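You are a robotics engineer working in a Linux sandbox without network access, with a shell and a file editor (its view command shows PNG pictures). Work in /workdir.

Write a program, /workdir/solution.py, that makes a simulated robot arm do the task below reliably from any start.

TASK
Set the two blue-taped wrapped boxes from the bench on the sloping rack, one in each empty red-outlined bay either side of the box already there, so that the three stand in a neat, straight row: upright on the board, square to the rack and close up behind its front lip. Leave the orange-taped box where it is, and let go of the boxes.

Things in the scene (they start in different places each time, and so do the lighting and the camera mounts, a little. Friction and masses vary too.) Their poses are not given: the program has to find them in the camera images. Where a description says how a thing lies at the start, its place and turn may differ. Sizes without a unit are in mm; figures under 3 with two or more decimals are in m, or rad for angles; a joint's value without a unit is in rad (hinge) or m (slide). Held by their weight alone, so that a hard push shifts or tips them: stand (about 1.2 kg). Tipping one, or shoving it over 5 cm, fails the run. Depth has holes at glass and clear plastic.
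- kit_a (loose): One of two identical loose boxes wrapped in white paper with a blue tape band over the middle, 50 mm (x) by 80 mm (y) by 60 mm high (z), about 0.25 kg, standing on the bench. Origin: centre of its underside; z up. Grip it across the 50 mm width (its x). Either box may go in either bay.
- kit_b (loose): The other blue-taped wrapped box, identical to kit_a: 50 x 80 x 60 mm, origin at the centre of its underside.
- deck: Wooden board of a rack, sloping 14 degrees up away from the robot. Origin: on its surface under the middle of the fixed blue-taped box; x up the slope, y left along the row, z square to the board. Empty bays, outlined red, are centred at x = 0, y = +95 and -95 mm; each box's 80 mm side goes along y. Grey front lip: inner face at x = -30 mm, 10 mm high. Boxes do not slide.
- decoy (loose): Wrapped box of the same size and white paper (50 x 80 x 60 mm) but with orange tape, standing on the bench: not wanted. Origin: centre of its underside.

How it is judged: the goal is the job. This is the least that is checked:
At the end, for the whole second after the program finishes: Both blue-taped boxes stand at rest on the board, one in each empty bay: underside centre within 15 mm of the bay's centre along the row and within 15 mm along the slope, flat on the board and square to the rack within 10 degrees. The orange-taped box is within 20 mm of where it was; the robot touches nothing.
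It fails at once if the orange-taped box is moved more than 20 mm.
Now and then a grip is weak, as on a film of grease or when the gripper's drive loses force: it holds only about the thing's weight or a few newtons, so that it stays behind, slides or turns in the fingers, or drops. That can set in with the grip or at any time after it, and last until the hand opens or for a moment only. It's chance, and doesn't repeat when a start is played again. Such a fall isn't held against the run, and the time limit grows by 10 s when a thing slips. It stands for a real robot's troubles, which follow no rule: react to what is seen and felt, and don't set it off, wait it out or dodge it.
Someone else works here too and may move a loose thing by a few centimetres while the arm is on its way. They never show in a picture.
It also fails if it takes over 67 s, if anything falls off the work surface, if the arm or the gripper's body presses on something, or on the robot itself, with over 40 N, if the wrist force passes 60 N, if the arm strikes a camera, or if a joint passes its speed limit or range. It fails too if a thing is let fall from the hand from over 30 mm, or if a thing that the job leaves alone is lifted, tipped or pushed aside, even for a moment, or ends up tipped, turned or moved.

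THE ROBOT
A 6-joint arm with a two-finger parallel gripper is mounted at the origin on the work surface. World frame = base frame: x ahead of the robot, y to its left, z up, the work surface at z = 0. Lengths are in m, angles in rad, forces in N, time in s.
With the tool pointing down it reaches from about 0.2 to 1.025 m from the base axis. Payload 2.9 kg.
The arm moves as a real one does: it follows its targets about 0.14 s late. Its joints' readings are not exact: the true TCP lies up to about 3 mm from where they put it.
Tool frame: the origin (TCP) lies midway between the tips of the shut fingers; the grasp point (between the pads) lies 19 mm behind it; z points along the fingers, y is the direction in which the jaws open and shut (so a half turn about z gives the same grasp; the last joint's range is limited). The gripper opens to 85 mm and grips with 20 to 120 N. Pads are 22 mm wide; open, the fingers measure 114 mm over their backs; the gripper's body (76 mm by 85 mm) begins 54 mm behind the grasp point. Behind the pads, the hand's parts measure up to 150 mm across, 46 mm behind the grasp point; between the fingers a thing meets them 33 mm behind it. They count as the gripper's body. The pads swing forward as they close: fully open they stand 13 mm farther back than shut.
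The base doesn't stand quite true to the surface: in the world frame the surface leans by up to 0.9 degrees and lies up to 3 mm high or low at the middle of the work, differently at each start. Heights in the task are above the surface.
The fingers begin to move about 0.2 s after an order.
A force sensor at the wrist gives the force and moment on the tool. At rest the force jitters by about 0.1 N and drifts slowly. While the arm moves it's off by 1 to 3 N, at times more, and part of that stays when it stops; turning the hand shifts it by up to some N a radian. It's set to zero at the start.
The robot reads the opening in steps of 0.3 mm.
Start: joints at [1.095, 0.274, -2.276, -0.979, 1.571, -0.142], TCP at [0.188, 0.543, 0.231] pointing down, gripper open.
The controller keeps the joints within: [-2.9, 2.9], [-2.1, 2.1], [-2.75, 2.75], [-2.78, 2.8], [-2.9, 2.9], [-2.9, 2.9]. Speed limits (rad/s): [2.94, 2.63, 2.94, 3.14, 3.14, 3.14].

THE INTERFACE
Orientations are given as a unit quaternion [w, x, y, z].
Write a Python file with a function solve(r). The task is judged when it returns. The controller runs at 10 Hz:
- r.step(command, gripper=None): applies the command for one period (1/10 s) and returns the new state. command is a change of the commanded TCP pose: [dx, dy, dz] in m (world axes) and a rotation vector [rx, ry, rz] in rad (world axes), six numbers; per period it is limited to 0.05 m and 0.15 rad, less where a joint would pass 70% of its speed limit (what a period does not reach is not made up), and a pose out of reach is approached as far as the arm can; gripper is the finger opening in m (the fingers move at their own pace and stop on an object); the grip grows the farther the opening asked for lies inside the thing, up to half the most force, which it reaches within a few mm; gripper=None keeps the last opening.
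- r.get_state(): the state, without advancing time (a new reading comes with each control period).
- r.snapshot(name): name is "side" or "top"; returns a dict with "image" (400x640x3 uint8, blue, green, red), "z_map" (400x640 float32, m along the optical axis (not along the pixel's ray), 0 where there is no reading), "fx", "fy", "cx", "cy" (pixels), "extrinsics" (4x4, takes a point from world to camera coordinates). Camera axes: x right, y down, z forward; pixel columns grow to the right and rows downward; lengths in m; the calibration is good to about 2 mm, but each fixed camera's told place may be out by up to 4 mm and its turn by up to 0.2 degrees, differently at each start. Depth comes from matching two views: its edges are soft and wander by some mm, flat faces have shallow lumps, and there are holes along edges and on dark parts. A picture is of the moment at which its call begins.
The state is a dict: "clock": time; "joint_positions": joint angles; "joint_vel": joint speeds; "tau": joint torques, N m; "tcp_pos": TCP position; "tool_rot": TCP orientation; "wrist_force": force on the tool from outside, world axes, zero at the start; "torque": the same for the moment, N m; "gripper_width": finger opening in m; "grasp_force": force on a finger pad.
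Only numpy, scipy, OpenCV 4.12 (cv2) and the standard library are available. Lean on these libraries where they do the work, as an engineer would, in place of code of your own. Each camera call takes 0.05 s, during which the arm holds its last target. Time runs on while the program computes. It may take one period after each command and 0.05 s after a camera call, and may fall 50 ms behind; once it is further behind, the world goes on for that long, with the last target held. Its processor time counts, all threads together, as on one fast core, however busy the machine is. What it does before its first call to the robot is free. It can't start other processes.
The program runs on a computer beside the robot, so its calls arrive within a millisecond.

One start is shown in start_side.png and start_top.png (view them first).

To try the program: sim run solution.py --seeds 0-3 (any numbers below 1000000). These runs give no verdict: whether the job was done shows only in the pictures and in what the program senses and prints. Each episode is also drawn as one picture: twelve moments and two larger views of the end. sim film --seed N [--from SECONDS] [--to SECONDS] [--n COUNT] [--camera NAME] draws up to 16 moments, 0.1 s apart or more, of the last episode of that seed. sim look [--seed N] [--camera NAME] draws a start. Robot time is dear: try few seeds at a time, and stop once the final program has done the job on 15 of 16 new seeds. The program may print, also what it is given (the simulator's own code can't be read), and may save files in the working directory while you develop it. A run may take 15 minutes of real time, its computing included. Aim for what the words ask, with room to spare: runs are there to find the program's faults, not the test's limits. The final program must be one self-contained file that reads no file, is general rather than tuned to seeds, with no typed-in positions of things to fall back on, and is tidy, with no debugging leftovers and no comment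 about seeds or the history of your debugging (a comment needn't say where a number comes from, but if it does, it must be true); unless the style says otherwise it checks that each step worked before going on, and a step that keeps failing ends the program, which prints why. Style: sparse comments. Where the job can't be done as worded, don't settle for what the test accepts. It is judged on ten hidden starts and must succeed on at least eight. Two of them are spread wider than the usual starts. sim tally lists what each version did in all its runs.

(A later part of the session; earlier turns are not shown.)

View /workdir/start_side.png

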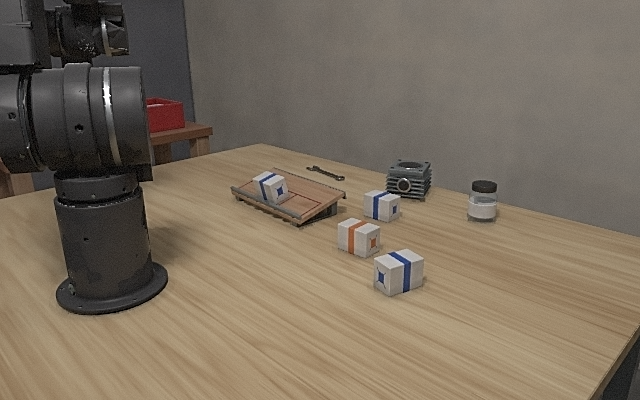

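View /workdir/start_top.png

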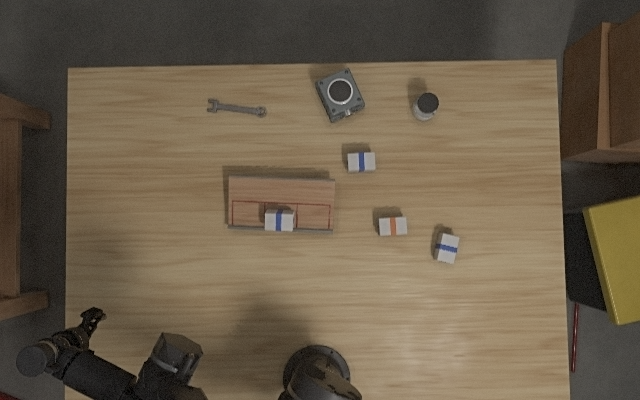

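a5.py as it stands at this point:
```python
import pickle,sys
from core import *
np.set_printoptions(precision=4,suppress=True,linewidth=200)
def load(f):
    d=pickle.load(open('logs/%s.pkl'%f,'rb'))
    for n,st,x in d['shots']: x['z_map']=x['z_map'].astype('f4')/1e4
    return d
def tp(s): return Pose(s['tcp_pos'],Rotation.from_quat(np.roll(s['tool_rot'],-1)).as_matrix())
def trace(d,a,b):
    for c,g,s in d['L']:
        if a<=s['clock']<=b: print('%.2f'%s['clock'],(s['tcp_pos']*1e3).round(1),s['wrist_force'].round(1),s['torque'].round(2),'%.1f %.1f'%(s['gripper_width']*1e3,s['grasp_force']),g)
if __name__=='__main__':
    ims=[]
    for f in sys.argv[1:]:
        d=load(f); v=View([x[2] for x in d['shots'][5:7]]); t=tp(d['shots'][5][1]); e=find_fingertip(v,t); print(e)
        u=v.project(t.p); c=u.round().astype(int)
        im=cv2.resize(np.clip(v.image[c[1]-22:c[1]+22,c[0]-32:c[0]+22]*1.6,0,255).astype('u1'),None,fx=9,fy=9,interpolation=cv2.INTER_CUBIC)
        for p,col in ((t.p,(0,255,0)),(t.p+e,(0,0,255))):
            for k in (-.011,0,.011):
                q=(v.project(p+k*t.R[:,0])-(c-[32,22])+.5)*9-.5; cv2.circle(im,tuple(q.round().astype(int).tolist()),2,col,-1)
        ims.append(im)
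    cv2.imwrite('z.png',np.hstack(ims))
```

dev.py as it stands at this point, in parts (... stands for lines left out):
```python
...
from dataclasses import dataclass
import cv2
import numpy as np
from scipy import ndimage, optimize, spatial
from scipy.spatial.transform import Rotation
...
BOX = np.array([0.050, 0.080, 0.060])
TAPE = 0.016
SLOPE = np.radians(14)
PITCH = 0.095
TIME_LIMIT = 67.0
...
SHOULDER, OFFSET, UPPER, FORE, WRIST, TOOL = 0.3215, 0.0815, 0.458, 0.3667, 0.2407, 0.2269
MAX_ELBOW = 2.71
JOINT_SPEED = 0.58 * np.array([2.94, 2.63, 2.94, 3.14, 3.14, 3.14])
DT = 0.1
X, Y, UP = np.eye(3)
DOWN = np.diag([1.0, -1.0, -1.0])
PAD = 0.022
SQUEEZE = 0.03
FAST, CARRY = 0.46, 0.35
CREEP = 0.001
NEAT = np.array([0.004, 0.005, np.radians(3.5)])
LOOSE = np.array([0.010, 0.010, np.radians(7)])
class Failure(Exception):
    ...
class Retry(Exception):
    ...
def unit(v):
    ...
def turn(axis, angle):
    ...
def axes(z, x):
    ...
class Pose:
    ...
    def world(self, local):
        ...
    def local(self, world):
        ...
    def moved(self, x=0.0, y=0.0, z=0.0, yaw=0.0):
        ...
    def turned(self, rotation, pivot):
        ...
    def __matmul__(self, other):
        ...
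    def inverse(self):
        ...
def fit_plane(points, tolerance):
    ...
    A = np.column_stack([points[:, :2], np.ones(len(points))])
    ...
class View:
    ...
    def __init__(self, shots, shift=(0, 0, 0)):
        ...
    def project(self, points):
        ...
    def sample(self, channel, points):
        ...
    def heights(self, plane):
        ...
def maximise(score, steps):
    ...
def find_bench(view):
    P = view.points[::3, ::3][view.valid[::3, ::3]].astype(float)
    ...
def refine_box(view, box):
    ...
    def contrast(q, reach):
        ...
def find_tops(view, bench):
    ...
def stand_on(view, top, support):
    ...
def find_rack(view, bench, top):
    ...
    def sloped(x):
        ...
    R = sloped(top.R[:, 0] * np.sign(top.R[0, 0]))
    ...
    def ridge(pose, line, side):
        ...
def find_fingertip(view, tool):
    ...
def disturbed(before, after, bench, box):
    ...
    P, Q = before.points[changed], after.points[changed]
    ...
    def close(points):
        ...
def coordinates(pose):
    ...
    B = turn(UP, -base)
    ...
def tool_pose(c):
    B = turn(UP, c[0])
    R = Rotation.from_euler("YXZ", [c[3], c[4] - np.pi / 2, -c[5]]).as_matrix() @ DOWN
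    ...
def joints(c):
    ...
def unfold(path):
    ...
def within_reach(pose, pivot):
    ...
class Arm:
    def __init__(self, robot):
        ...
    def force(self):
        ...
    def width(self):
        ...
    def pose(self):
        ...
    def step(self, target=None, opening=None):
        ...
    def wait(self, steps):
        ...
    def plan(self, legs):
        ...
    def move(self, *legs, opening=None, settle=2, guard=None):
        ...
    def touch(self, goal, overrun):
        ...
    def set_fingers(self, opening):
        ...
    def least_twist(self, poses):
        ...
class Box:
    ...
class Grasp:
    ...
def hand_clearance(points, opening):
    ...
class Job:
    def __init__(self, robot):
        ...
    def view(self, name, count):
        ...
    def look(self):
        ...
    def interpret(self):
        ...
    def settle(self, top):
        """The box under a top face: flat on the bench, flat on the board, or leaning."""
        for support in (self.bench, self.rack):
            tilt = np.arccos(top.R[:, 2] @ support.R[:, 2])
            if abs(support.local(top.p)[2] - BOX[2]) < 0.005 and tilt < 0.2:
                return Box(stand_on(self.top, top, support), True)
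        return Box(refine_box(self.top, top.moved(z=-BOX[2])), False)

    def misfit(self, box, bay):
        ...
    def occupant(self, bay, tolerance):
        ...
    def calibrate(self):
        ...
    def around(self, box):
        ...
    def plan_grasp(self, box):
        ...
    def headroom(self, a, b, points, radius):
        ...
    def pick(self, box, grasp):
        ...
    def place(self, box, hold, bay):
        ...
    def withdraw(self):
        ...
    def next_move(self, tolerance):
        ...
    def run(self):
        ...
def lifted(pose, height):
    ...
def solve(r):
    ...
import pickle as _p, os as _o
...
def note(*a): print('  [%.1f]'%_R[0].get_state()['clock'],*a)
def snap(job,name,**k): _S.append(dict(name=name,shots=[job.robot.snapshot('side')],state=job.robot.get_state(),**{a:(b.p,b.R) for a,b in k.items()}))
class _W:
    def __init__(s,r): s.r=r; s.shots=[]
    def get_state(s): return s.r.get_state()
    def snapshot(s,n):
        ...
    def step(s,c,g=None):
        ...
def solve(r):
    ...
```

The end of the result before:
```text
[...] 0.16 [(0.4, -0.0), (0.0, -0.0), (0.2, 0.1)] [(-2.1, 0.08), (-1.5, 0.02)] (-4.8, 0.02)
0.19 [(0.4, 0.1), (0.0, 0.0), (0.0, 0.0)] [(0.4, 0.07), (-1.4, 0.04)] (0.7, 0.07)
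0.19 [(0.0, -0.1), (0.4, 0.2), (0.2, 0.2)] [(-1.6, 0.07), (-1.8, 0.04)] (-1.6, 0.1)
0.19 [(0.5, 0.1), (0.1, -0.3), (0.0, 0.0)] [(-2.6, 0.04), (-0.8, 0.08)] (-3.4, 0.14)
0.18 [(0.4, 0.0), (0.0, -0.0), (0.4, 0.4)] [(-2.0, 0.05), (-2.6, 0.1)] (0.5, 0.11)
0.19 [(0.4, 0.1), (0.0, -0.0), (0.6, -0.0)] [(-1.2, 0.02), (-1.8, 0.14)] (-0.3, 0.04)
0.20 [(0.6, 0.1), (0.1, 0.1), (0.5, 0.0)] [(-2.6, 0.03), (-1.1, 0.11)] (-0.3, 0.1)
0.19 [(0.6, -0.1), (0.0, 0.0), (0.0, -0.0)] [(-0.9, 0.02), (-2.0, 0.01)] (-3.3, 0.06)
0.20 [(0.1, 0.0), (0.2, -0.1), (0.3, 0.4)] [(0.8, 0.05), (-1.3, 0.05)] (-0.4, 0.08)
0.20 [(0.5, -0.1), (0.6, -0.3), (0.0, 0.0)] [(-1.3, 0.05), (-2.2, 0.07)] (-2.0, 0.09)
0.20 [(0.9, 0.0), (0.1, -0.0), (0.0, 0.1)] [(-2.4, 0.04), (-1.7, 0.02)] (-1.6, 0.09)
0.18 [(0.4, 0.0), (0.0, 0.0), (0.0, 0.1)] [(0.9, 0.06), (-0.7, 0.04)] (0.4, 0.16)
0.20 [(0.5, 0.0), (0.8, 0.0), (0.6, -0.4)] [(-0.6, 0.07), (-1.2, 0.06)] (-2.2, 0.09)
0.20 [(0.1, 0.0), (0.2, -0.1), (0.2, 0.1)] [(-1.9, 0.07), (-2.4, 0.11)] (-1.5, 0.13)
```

```bash
cd /workdir; python3 - <<'E'
s=open('core.py').read()
s=s.replace("if abs(support.local(top.p)[2] - BOX[2]) < 0.005 and tilt < 0.2:","if np.hypot((support.local(top.p)[2] - BOX[2] + 0.001) / 0.006, tilt / 0.24) < 1:")
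open('core.py','w').write(s)
E
rm logs/*; cat core.py dbg.py > dev.py; sim run dev.py --seeds 14-21 | grep -v -e yaws -e drawn
```

```text
seed 14: ran (31.95 s, 0.4 s of it while the program computed)
  peaks (forces smoothed over 0.04 s; joint_speed as a share of its limit): {'wrist_N': 15.29, 'joint_speed': 0.39}
  printed:
      [3.1] hand [-0.0027  0.0036] 0.9812874752178526
      [3.2] move [ 0.5749 -0.2802 -0.004 ] True [-0.   -0.    0.02] 0.078 0.03930372441238758 0.095 [ 0.0033 -0.0031  0.    ]
      [4.6] changed 0
      [13.7] touch [ 0.001   0.0003 -0.    ]
      [16.4] errors [array([-1.3,  0.8,  0.4])]
      [16.4] move [ 0.6747 -0.191  -0.0038] True [-0.   -0.    0.02] 0.078 0.058164675275546765 -0.095 [ 0.0033 -0.0031  0.    ]
      [19.3] changed 35
      [27.5] touch [ 0.0013  0.0003 -0.0004]
      [30.6] errors [array([-1.3,  0.6,  0.5]), array([-0.9,  0.2,  0.3])]
    Both boxes stand in their bays.
      log /workdir/logs/74304.pkl
      weak []
seed 15: ran (32.87 s, 0.52 s of it while the program computed)
  peaks (forces smoothed over 0.04 s; joint_speed as a share of its limit): {'wrist_N': 16.23, 'joint_speed': 0.44}
  printed:
      [3.0] hand [-0.0017  0.0028] 0.628262394352963
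      [3.2] move [ 0.4275 -0.1797 -0.0004] True [-0.    0.    0.02] 0.078 0.08835109558603318 0.095 [ 0.0022 -0.0024  0.    ]
      [4.7] changed 0
      [13.3] touch [ 0.0007  0.0003 -0.0001]
      [16.1] errors [array([ 0.5, -2.4,  0.4])]
      [16.1] move [ 0.3981 -0.3536 -0.0026] True [-0.   -0.    0.02] 0.078 1.0 -0.095 [ 0.0022 -0.0024  0.    ]
      [19.3] changed 0
      [28.4] touch [ 0.0007  0.0004 -0.0013]
      [31.5] errors [array([ 0.4, -2.4,  0.4]), array([0.1, 0.9, 0.5])]
    Both boxes stand in their bays.
      log /workdir/logs/69274.pkl
      weak []
seed 16: ran (33.55 s, 0.4 s of it while the program computed)
  peaks (forces smoothed over 0.04 s; joint_speed as a share of its limit): {'wrist_N': 32.49, 'joint_speed': 0.37}; upsets: ['kit_a was moved 20 mm at 2.2 s']
  printed:
      [3.1] hand [0.0049 0.0022] 0.6564499892686543
      [3.1] move [ 0.5835 -0.3408  0.0084] True [-0.   -0.    0.02] 0.078 0.07702128851436754 0.095 [0.0029 0.0046 0.    ]
      [4.5] changed 0
    6.5 s: the grip is weak; setting the box down to grip it again
      [15.3] touch [0.0011 0.0004 0.0023]
      [18.2] errors [array([ 1.1, -4.9,  0.2])]
      [18.2] move [ 0.5294 -0.1104  0.0064] True [ 0.   -0.    0.02] 0.078 0.11366591373923438 -0.095 [0.0029 0.0046 0.    ]
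      [20.8] changed 22
      [29.1] touch [0.0007 0.0002 0.0011]
      [32.2] errors [array([ 0.8, -4.9,  0.1]), array([-0.5, -0.7, -1. ])]
    Both boxes stand in their bays.
      log /workdir/logs/45563.pkl
      weak [(6.5, 24), (6.7, 16), (6.8, 16), (6.8, 16)]
seed 17: stopped at 24.62 s: the force at the wrist passed 60 N (24.62 s, 0.33 s of it while the program computed)
  peaks (forces smoothed over 0.04 s; joint_speed as a share of its limit): {'wrist_N': 67.09, 'joint_speed': 0.35}
  printed:
      [3.0] hand [-0.0035  0.0062] 0.7502629004026714
      [3.1] move [ 0.6475 -0.1807 -0.0059] True [-0.    0.    0.02] 0.078 0.037169267247433344 0.095 [ 0.0058 -0.0041  0.    ]
      [4.6] changed 0
      [13.5] touch [ 0.0007  0.0003 -0.0009]
      [16.1] errors []
      [16.1] move [ 0.4809 -0.1494 -0.0058] True [-0.    0.    0.02] 0.078 0.0923970937314241 0.095 [ 0.0058 -0.0041  0.    ]
      [19.2] changed 12
      log /workdir/logs/97545.pkl
      weak []
seed 18: ran (38.2 s, 0.5 s of it while the program computed)
  peaks (forces smoothed over 0.04 s; joint_speed as a share of its limit): {'wrist_N': 20.5, 'joint_speed': 0.52}; upsets: ['kit_a was moved 35 mm at 3.3 s']
  printed:
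      [2.9] hand [-0.0016  0.0006] 1.2598420088751274
      [3.0] move [ 0.6123 -0.1358  0.0014] True [0.   0.   0.02] 0.078 0.0868221167901638 0.095 [ 0.0004 -0.0016  0.    ]
      [4.5] changed 458
    4.4 s: something has been moved; looking again
      [7.4] errors []
      [7.4] move [ 0.373  -0.2248 -0.0023] True [-0.   -0.    0.02] 0.078 0.08117862414974839 0.095 [ 0.0004 -0.0016  0.    ]
      [10.2] changed 0
    12.2 s: the grip is weak; setting the box down to grip it again
      [20.5] touch [0.0009 0.0005 0.0045]
      [23.0] errors [array([-0.3, -1.7, -0.4])]
      [23.0] move [ 0.6428 -0.1191  0.0018] True [-0.   -0.    0.02] 0.078 0.05382009881270892 -0.095 [ 0.0004 -0.0016  0.    ]
      [25.7] changed 15
      [34.1] touch [ 0.0003  0.0001 -0.0013]
      [36.9] errors [array([-0.2, -0.1,  0.3]), array([-0.5, -2. , -0.7])]
    Both boxes stand in their bays.
      log /workdir/logs/41287.pkl
      weak [(12.2, 26), (12.3, 18), (12.4, 18), (14.7, 19), (28.2, 34), (28.3, 33), (28.4, 33), (28.5, 33), (28.6, 33), (28.7, 33), (28.8, 33), (28.9, 33), (29.0, 33), (29.1, 33), (29.2, 33), (29.3, 33), (29.4, 33), (29.5, 33), (29.6, 33), (29.7, 33), (29.8, 33), (29.9, 33), (30.0, 33), (30.1, 33), (30.2, 33), (30.3, 33), (30.4, 33), (30.5, 33), (30.6, 33), (30.7, 33), (30.8, 33), (30.9, 33), (31.0, 33), (31.1, 33), (31.2, 33), (31.3, 33), (31.4, 33), (31.5, 33), (31.6, 33), (31.7, 33), (31.8, 33), (31.9, 33), (32.0, 33), (32.1, 33), (32.2, 33), (32.3, 33), (32.4, 33), (32.5, 33), (32.6, 33), (32.7, 33), (32.8, 33), (32.9, 33), (33.0, 33), (33.1, 33), (33.2, 33), (33.3, 33), (33.4, 33), (33.5, 33), (33.6, 33), (33.7, 33), (33.8, 33), (33.9, 33), (34.0, 33), (34.1, 33)]
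seed 19: ran (30.38 s, 0.43 s of it while the program computed)
  peaks (forces smoothed over 0.04 s; joint_speed as a share of its limit): {'wrist_N': 24.93, 'joint_speed': 0.51}
  printed:
      [2.9] hand [-0.0031 -0.0009] 0.5342961821639747
      [3.0] move [ 0.5314 -0.1625 -0.0017] True [-0.    0.01  0.02] 0.078 0.009800365664004022 0.095 [-0.0012 -0.003   0.    ]
      [4.4] changed 0
      [13.1] touch [ 0.0008  0.0004 -0.0004]
      [15.7] errors [array([-0.4, -1.8, -0. ])]
      [15.7] move [ 0.4556 -0.1001 -0.0019] True [-0.   -0.    0.02] 0.078 0.08448560614644597 -0.095 [-0.0012 -0.003   0.    ]
      [18.2] changed 0
      [25.9] touch [ 0.0003  0.0003 -0.0005]
      [29.1] errors [array([-0.8, -2.1, -0.6]), array([-0.2, -1.3, -0. ])]
    Both boxes stand in their bays.
      log /workdir/logs/13487.pkl
      weak []
seed 20: ran (33.02 s, 0.47 s of it while the program computed)
  peaks (forces smoothed over 0.04 s; joint_speed as a share of its limit): {'wrist_N': 15.39, 'joint_speed': 0.36}; upsets: ['kit_a was moved 26 mm at 6.0 s']
  printed:
      [3.2] hand [0.0042 0.0003] 0.7916103371402674
      [3.4] move [ 0.662  -0.2267  0.0091] True [-0.    0.    0.02] 0.078 0.03265753969935844 0.095 [0.0015 0.0039 0.    ]
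      [5.2] changed 0
      [13.8] touch [0.0009 0.0003 0.0008]
      [16.5] errors [array([0.8, 0.1, 0.5])]
      [16.5] move [ 0.4215 -0.3898  0.0092] True [-0.    0.    0.02] 0.078 0.06995647034469019 -0.095 [0.0015 0.0039 0.    ]
      [19.8] changed 0
      [28.5] touch [0.0008 0.0003 0.0007]
      [31.7] errors [array([0.9, 0.1, 0.7]), array([-1.1,  1.2,  0.3])]
    Both boxes stand in their bays.
      log /workdir/logs/16388.pkl
      weak []
seed 21: ran (36.27 s, 0.42 s of it while the program computed)
  peaks (forces smoothed over 0.04 s; joint_speed as a share of its limit): {'wrist_N': 27.93, 'joint_speed': 0.44}
  printed:
      [3.2] hand [-0.0055 -0.0012] 0.9136922777744761
      [3.3] move [ 0.3723 -0.4086  0.0078] True [ 0.   -0.    0.02] 0.078 1.0 0.095 [-0.0027 -0.0049  0.    ]
      [4.8] changed 12
    6.9 s: the grip is weak; setting the box down to grip it again
      [17.3] touch [ 0.0005  0.0005 -0.003 ]
      [19.8] errors [array([ 2.9, -2.6, -0.1])]
      [19.8] move [ 0.6536 -0.2938  0.0039] True [-0.   -0.    0.02] 0.078 0.1196941639275407 -0.095 [-0.0027 -0.0049  0.    ]
      [23.0] changed 0
      [32.1] touch [ 0.0007  0.0002 -0.002 ]
      [35.0] errors [array([ 2.6, -2.6, -0.2]), array([2.1, 1.3, 0.4])]
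    Both boxes stand in their bays.
      log /workdir/logs/90994.pkl
      weak [(6.8, 31), (6.9, 23), (7.0, 22), (7.1, 20), (7.2, 19), (7.3, 19), (7.4, 23), (7.5, 24), (7.6, 25), (7.7, 27), (7.8, 28)]
8 run
```

```bash
cd /workdir; sim film --seed 17 --from 6 --to 24.6 --n 16; python3 -c "
from a5 import *
d=load(97545); trace(d,5.8,14.4); print(); trace(d,23.5,25)
ims=[x[2]['image'] for x in d['shots'] if x[0]=='top']; sd=[x[2]['image'] for x in d['shots'] if x[0]=='side']
cv2.imwrite('z.png',np.vstack([np.hstack([cv2.resize(i[100:280,180:480],None,fx=3,fy=3,interpolation=cv2.INTER_CUBIC) for i in p]) for p in ((ims[0],ims[-1]),(sd[0],sd[-3]))]))
"; ls -t pics | head -3
```

View /workdir/z.png

```text
picture: /workdir/pics/part_0_17.png
5.88 [ 647.3 -181.4   14.4] [-0.1  0.5  0.5] [-0.04 -0.03  0.02] 78.1 0.0 None
5.98 [ 647.4 -181.4   14.5] [-0.   0.5  0.5] [-0.03 -0.02  0.02] 78.1 0.0 0.03
6.08 [ 647.4 -181.5   14.6] [-0.1  0.6  0.4] [-0.03 -0.02  0.01] 78.1 0.0 None
6.18 [ 647.5 -181.    14.6] [-0.1  0.8  0.4] [-0.04 -0.03  0.03] 65.4 0.0 None
6.28 [ 647.6 -180.7   14.6] [-0.2  0.5  0.3] [-0.02 -0.02  0.02] 50.5 0.0 None
6.38 [ 648.  -180.7   14.9] [-1.  -0.3  0.1] [-0.1   0.12  0.03] 49.1 62.0 None
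6.48 [ 648.  -180.7   14.9] [-1.  -0.2 -0. ] [-0.09  0.11  0.03] 49.1 62.0 None
6.58 [ 648.  -180.7   14.9] [-0.9 -0.1  0. ] [-0.09  0.11  0.03] 49.1 62.0 None
6.68 [ 648.  -180.7   14.9] [-0.9 -0.4  0.3] [-0.1   0.11  0.02] 49.1 62.0 None
6.78 [ 647.2 -180.4   15.4] [-0.9  0.3 -4.1] [-0.01 -0.01  0.01] 49.1 62.4 None
6.88 [ 648.6 -181.    22.9] [-0.   0.  -3.7] [-0.01 -0.04 -0.01] 49.1 62.4 None
6.98 [ 649.8 -181.5   35.1] [ 0.8 -0.3 -3.7] [-0.   -0.01 -0.  ] 49.1 62.4 None
7.08 [ 649.5 -181.4   46. ] [-0.7  0.4 -2.8] [-0.01 -0.   -0.01] 49.1 62.4 None
7.18 [ 649.2 -181.2   52.8] [-0.4 -0.3 -2. ] [-0.01 -0.01 -0.01] 49.1 62.4 None
7.28 [ 648.8 -181.    55.4] [-0.2  0.3 -3.1] [-0.02 -0.02  0.01] 49.1 62.4 None
7.38 [ 647.5 -180.5   57.2] [ 0.1  0.3 -3.7] [-0.01 -0.01 -0.  ] 49.1 62.4 None
7.48 [ 646.4 -180.    64.6] [ 0.5  0.7 -4.4] [-0.01 -0.01 -0.01] 49.1 62.4 None
7.58 [ 646.3 -180.    80.8] [-0.3  0.1 -4.6] [-0.02 -0.02  0.  ] 49.1 62.4 None
7.68 [ 646.6 -180.1  103.5] [-0.3  0.1 -4.2] [-0.   -0.03 -0.01] 49.1 62.4 None
7.78 [ 647.4 -178.2  127.5] [-0.1 -0.7 -2.8] [-0.12  0.02 -0.01] 49.1 62.4 None
7.88 [ 650.5 -168.7  147.7] [ 1.3 -1.5 -2.9] [-0.15 -0.02  0.  ] 49.1 62.4 None
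7.98 [ 652.6 -148.4  158.8] [ 0.2 -1.3 -1.4] [-0.12 -0.08 -0.02] 49.1 62.4 None
8.08 [ 652.2 -119.2  161.1] [ 0.5 -0.1 -2.7] [-0.07  0.01  0.02] 49.1 62.4 None
8.18 [651.2 -85.8 160.6] [ 0.3 -0.4 -3. ] [ 0.01 -0.01  0.  ] 49.1 62.3 None
8.28 [648.8 -51.4 160.1] [ 0.4 -0.1 -2.5] [0.04 0.03 0.  ] 49.1 62.3 None
8.38 [645.2 -17.3 160.6] [ 0.7 -0.7 -4.5] [ 0.04  0.05 -0.  ] 49.1 62.3 None
8.48 [639.9  16.4 161.8] [-1.1  0.5 -4.1] [0.06 0.07 0.  ] 49.1 62.3 None
8.58 [632.9  49.8 163.7] [ 0.2 -0.9 -3.4] [0.06 0.09 0.  ] 49.1 62.3 None
8.68 [624.3  82.8 166.1] [-0.2  0.8 -3.1] [0.03 0.15 0.02] 49.1 62.3 None
8.78 [613.5 115.2 166.8] [-0.9  0.7 -3.3] [ 0.07  0.16 -0.  ] 49.1 62.4 None
8.88 [600.6 147.  166.6] [-0.   0.6 -2.2] [ 0.06  0.19 -0.01] 49.1 62.4 None
8.98 [585.9 178.  166.3] [-0.2 -0.4 -3. ] [0.05 0.2  0.01] 49.1 62.4 None
9.08 [569.7 207.8 166.1] [ 0.1 -0.6 -3.2] [0.07 0.25 0.01] 49.1 62.4 None
9.18 [553.5 234.2 164.8] [-0.4  0.9 -3.2] [0.11 0.31 0.03] 49.1 62.4 None
9.28 [540.3 253.9 160.6] [ 0.4  0.8 -2.7] [0.11 0.34 0.02] 49.1 62.4 None
9.38 [532.1 265.4 152.1] [-0.3  0.5 -2. ] [0.1  0.37 0.02] 49.1 62.4 None
9.48 [528.9 269.9 139.7] [-0.1  0.4 -2.1] [0.04 0.27 0.02] 49.1 62.4 None
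9.58 [526.8 270.  124.3] [-0.3 -0.  -2.5] [ 0.02  0.29 -0.  ] 49.1 62.4 None
9.68 [524.2 269.  109.2] [-0.9 -0.1 -3.5] [ 0.01  0.33 -0.01] 49.1 62.4 None
9.78 [523.6 268.5  99. ] [-0.2 -0.4 -3.7] [-0.01  0.35  0.01] 49.1 62.4 None
9.88 [525.4 268.6  94.1] [-0.1 -0.4 -3.1] [-0.    0.28 -0.01] 49.1 62.4 None
9.98 [526.6 268.7  92.4] [-0.1  0.2 -2.7] [-0.01  0.26  0.01] 49.1 62.4 None
10.08 [527.2 268.7  92.5] [-0.3  0.1 -2.6] [0.   0.27 0.  ] 49.1 62.4 None
10.18 [527.7 268.7  91.9] [-0.6  0.2 -2.4] [ 0.    0.27 -0.01] 49.1 62.4 None
10.28 [527.9 268.8  90. ] [-0.1  0.2 -2.6] [-0.    0.29  0.01] 49.1 62.4 None
10.38 [527.9 269.1  87.9] [-0.2 -0.2 -2.6] [-0.    0.29  0.01] 49.1 62.4 None
10.48 [528.1 269.1  86.2] [-0.  -0.2 -3.1] [0.01 0.3  0.  ] 49.1 62.4 None
10.58 [528.3 269.2  84.9] [ 0.3 -0.3 -2.8] [ 0.02  0.31 -0.01] 49.1 62.4 None
10.68 [528.7 269.3  83.7] [-0.3 -0.1 -3.1] [ 0.01  0.29 -0.  ] 49.1 62.4 None
10.78 [529.  269.4  82.5] [ 0.1  0.3 -3. ] [0.   0.3  0.01] 49.1 62.4 None
10.88 [529.2 269.5  81.2] [-0.2 -0.4 -2.9] [ 0.01  0.29 -0.01] 49.1 62.4 None
10.98 [529.5 269.6  79.9] [ 0.1  0.1 -3. ] [0.02 0.3  0.  ] 49.1 62.4 None
11.08 [529.7 269.7  78.7] [ 0.2  0.4 -2.8] [-0.    0.3   0.01] 49.1 62.4 None
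11.18 [530.  269.8  77.4] [ 0.   0.1 -2.9] [-0.    0.29  0.  ] 49.1 62.4 None
11.28 [530.3 269.9  76.2] [ 0.  -0.1 -2.9] [0.02 0.29 0.01] 49.1 62.4 None
11.38 [530.5 270.1  74.9] [-0.1 -0.6 -3.2] [ 0.01  0.3  -0.  ] 49.1 62.4 None
11.48 [530.9 270.   73.6] [-0.2 -0.  -2.7] [0.03 0.31 0.  ] 49.1 62.4 None
11.58 [531.5 269.4  72.4] [-0.1 -0.2 -2.9] [-0.01  0.29  0.  ] 49.1 62.4 None
11.68 [532.  269.1  71.1] [-0.3 -0.3 -2.8] [ 0.    0.28 -0.01] 49.1 62.4 None
11.78 [532.4 268.9  69.9] [ 0.3 -0.2 -2.6] [0.01 0.3  0.  ] 49.1 62.4 None
11.88 [532.8 268.8  68.6] [ 0.5 -0.2 -2.8] [ 0.01  0.3  -0.  ] 49.1 62.4 None
11.98 [533.1 268.7  67.3] [ 0.4 -0.3 -2.4] [0.01 0.29 0.  ] 49.1 62.4 None
12.08 [533.4 268.7  66.1] [ 0.6 -0.4 -2.3] [ 0.01  0.29 -0.  ] 49.1 62.4 None
12.18 [533.7 268.7  64.8] [-0.  -0.1 -2.6] [0.   0.29 0.01] 49.1 62.4 None
12.28 [534.1 268.7  63.6] [ 0.1  0.3 -2.7] [ 0.01  0.28 -0.  ] 49.1 62.4 None
12.38 [534.4 268.7  62.3] [ 0.1  0.  -3. ] [-0.01  0.28  0.01] 49.1 62.4 None
12.48 [534.7 268.7  61.1] [-0.4  0.5 -2.8] [-0.01  0.29  0.02] 49.1 62.4 None
12.58 [534.9 268.7  60. ] [-0.2  0.4 -2.7] [0.01 0.28 0.01] 49.1 62.4 None
12.68 [535.1 268.7  59.4] [-0.2  0.2 -2.7] [ 0.01  0.29 -0.01] 49.1 62.4 None
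12.78 [535.3 268.7  58.9] [-0.1  0.1 -2.7] [ 0.01  0.28 -0.  ] 49.1 62.4 None
12.88 [535.5 268.7  58.2] [ 0.  -0.  -3.1] [ 0.01  0.3  -0.  ] 49.1 62.4 None
12.98 [535.6 268.7  57.5] [-0.1  0.2 -2.8] [0.01 0.29 0.  ] 49.1 62.4 None
13.08 [535.8 268.7  56.8] [-0.  -0.2 -2.7] [ 0.02  0.31 -0.01] 49.1 62.4 None
13.18 [536.  268.6  56.1] [-0.  -0.1 -2.7] [ 0.02  0.3  -0.01] 49.1 62.4 None
13.28 [536.1 268.6  55.4] [-0.  -0.2 -2.7] [ 0.01  0.29 -0.  ] 49.1 62.4 None
13.38 [536.3 268.6  54.8] [-3.3 -2.1  3.7] [-0.1   0.69  0.03] 49.1 63.1 None
13.48 [536.7 268.8  54.8] [-5.6 -2.5 11.1] [-0.06  0.94  0.01] 49.1 63.8 None
13.58 [536.7 268.8  54.8] [-5.4 -2.1 10.1] [-0.01  0.91  0.03] 49.1 63.8 0.07
13.68 [536.7 268.8  54.8] [-5.4 -2.  10. ] [-0.01  0.91  0.03] 49.1 63.8 None
13.78 [536.7 268.8  54.7] [-0.1 -0.1  0.4] [ 0.01  0.14 -0.  ] 62.4 0.0 None
13.88 [536.7 268.8  54.7] [-0.2 -0.2  0.1] [ 0.01  0.15 -0.01] 70.1 0.0 None
13.98 [536.7 268.8  54.7] [-0.2 -0.3  0.3] [-0.    0.15 -0.01] 70.1 0.0 None
14.08 [536.7 268.8  54.7] [-0.1 -0.3  0.4] [-0.    0.15 -0.  ] 70.1 0.0 None
14.18 [536.5 268.7  54.8] [-0.1 -0.1 -0.5] [0.01 0.15 0.  ] 70.1 0.0 None
14.28 [535.  268.1  60.9] [-0.3  0.4 -0.8] [-0.    0.16  0.01] 70.1 0.0 None
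14.38 [531.9 266.9  74.5] [-0.   0.4  0. ] [-0.03  0.17  0.01] 70.1 0.0 None

23.52 [544.5  77.8 159.9] [-0.1 -2.  -3. ] [0.03 0.13 0.02] 49.1 62.2 None
23.62 [545.6 103.1 159.9] [-1.6 -0.2 -2.3] [0.03 0.15 0.  ] 49.1 62.2 None
23.73 [545.4 128.7 160. ] [ 0.8 -0.5 -4.4] [0.03 0.17 0.02] 49.1 62.2 None
23.82 [544.1 154.4 160. ] [-0.1 -1.1 -0.7] [0.03 0.18 0.01] 49.1 62.2 None
23.93 [541.5 180.4 160. ] [-0.8  0.8 -2.7] [0.   0.19 0.  ] 49.1 62.3 None
24.02 [537.7 206.4 160. ] [ 0.4  0.7 -1.7] [0.03 0.22 0.01] 49.1 62.3 None
24.12 [533.2 230.7 159.4] [-0.3  1.  -2.3] [0.05 0.24 0.02] 49.1 62.3 None
24.23 [529.  250.2 156.3] [ 0.5 -0.3 -2.4] [0.08 0.24 0.02] 49.1 62.3 None
24.32 [526.  262.7 149. ] [-0.7  0.2 -2.5] [0.07 0.25 0.02] 49.1 62.3 None
24.43 [524.5 268.3 137.4] [-0.4  0.3 -1.9] [0.03 0.28 0.02] 49.1 62.3 None
24.52 [524.1 269.5 122.9] [ 0.  -0.3 -2.8] [0.01 0.24 0.01] 49.1 62.3 None
part_0_17.png
film_36_21.png
film_36_20.png
```

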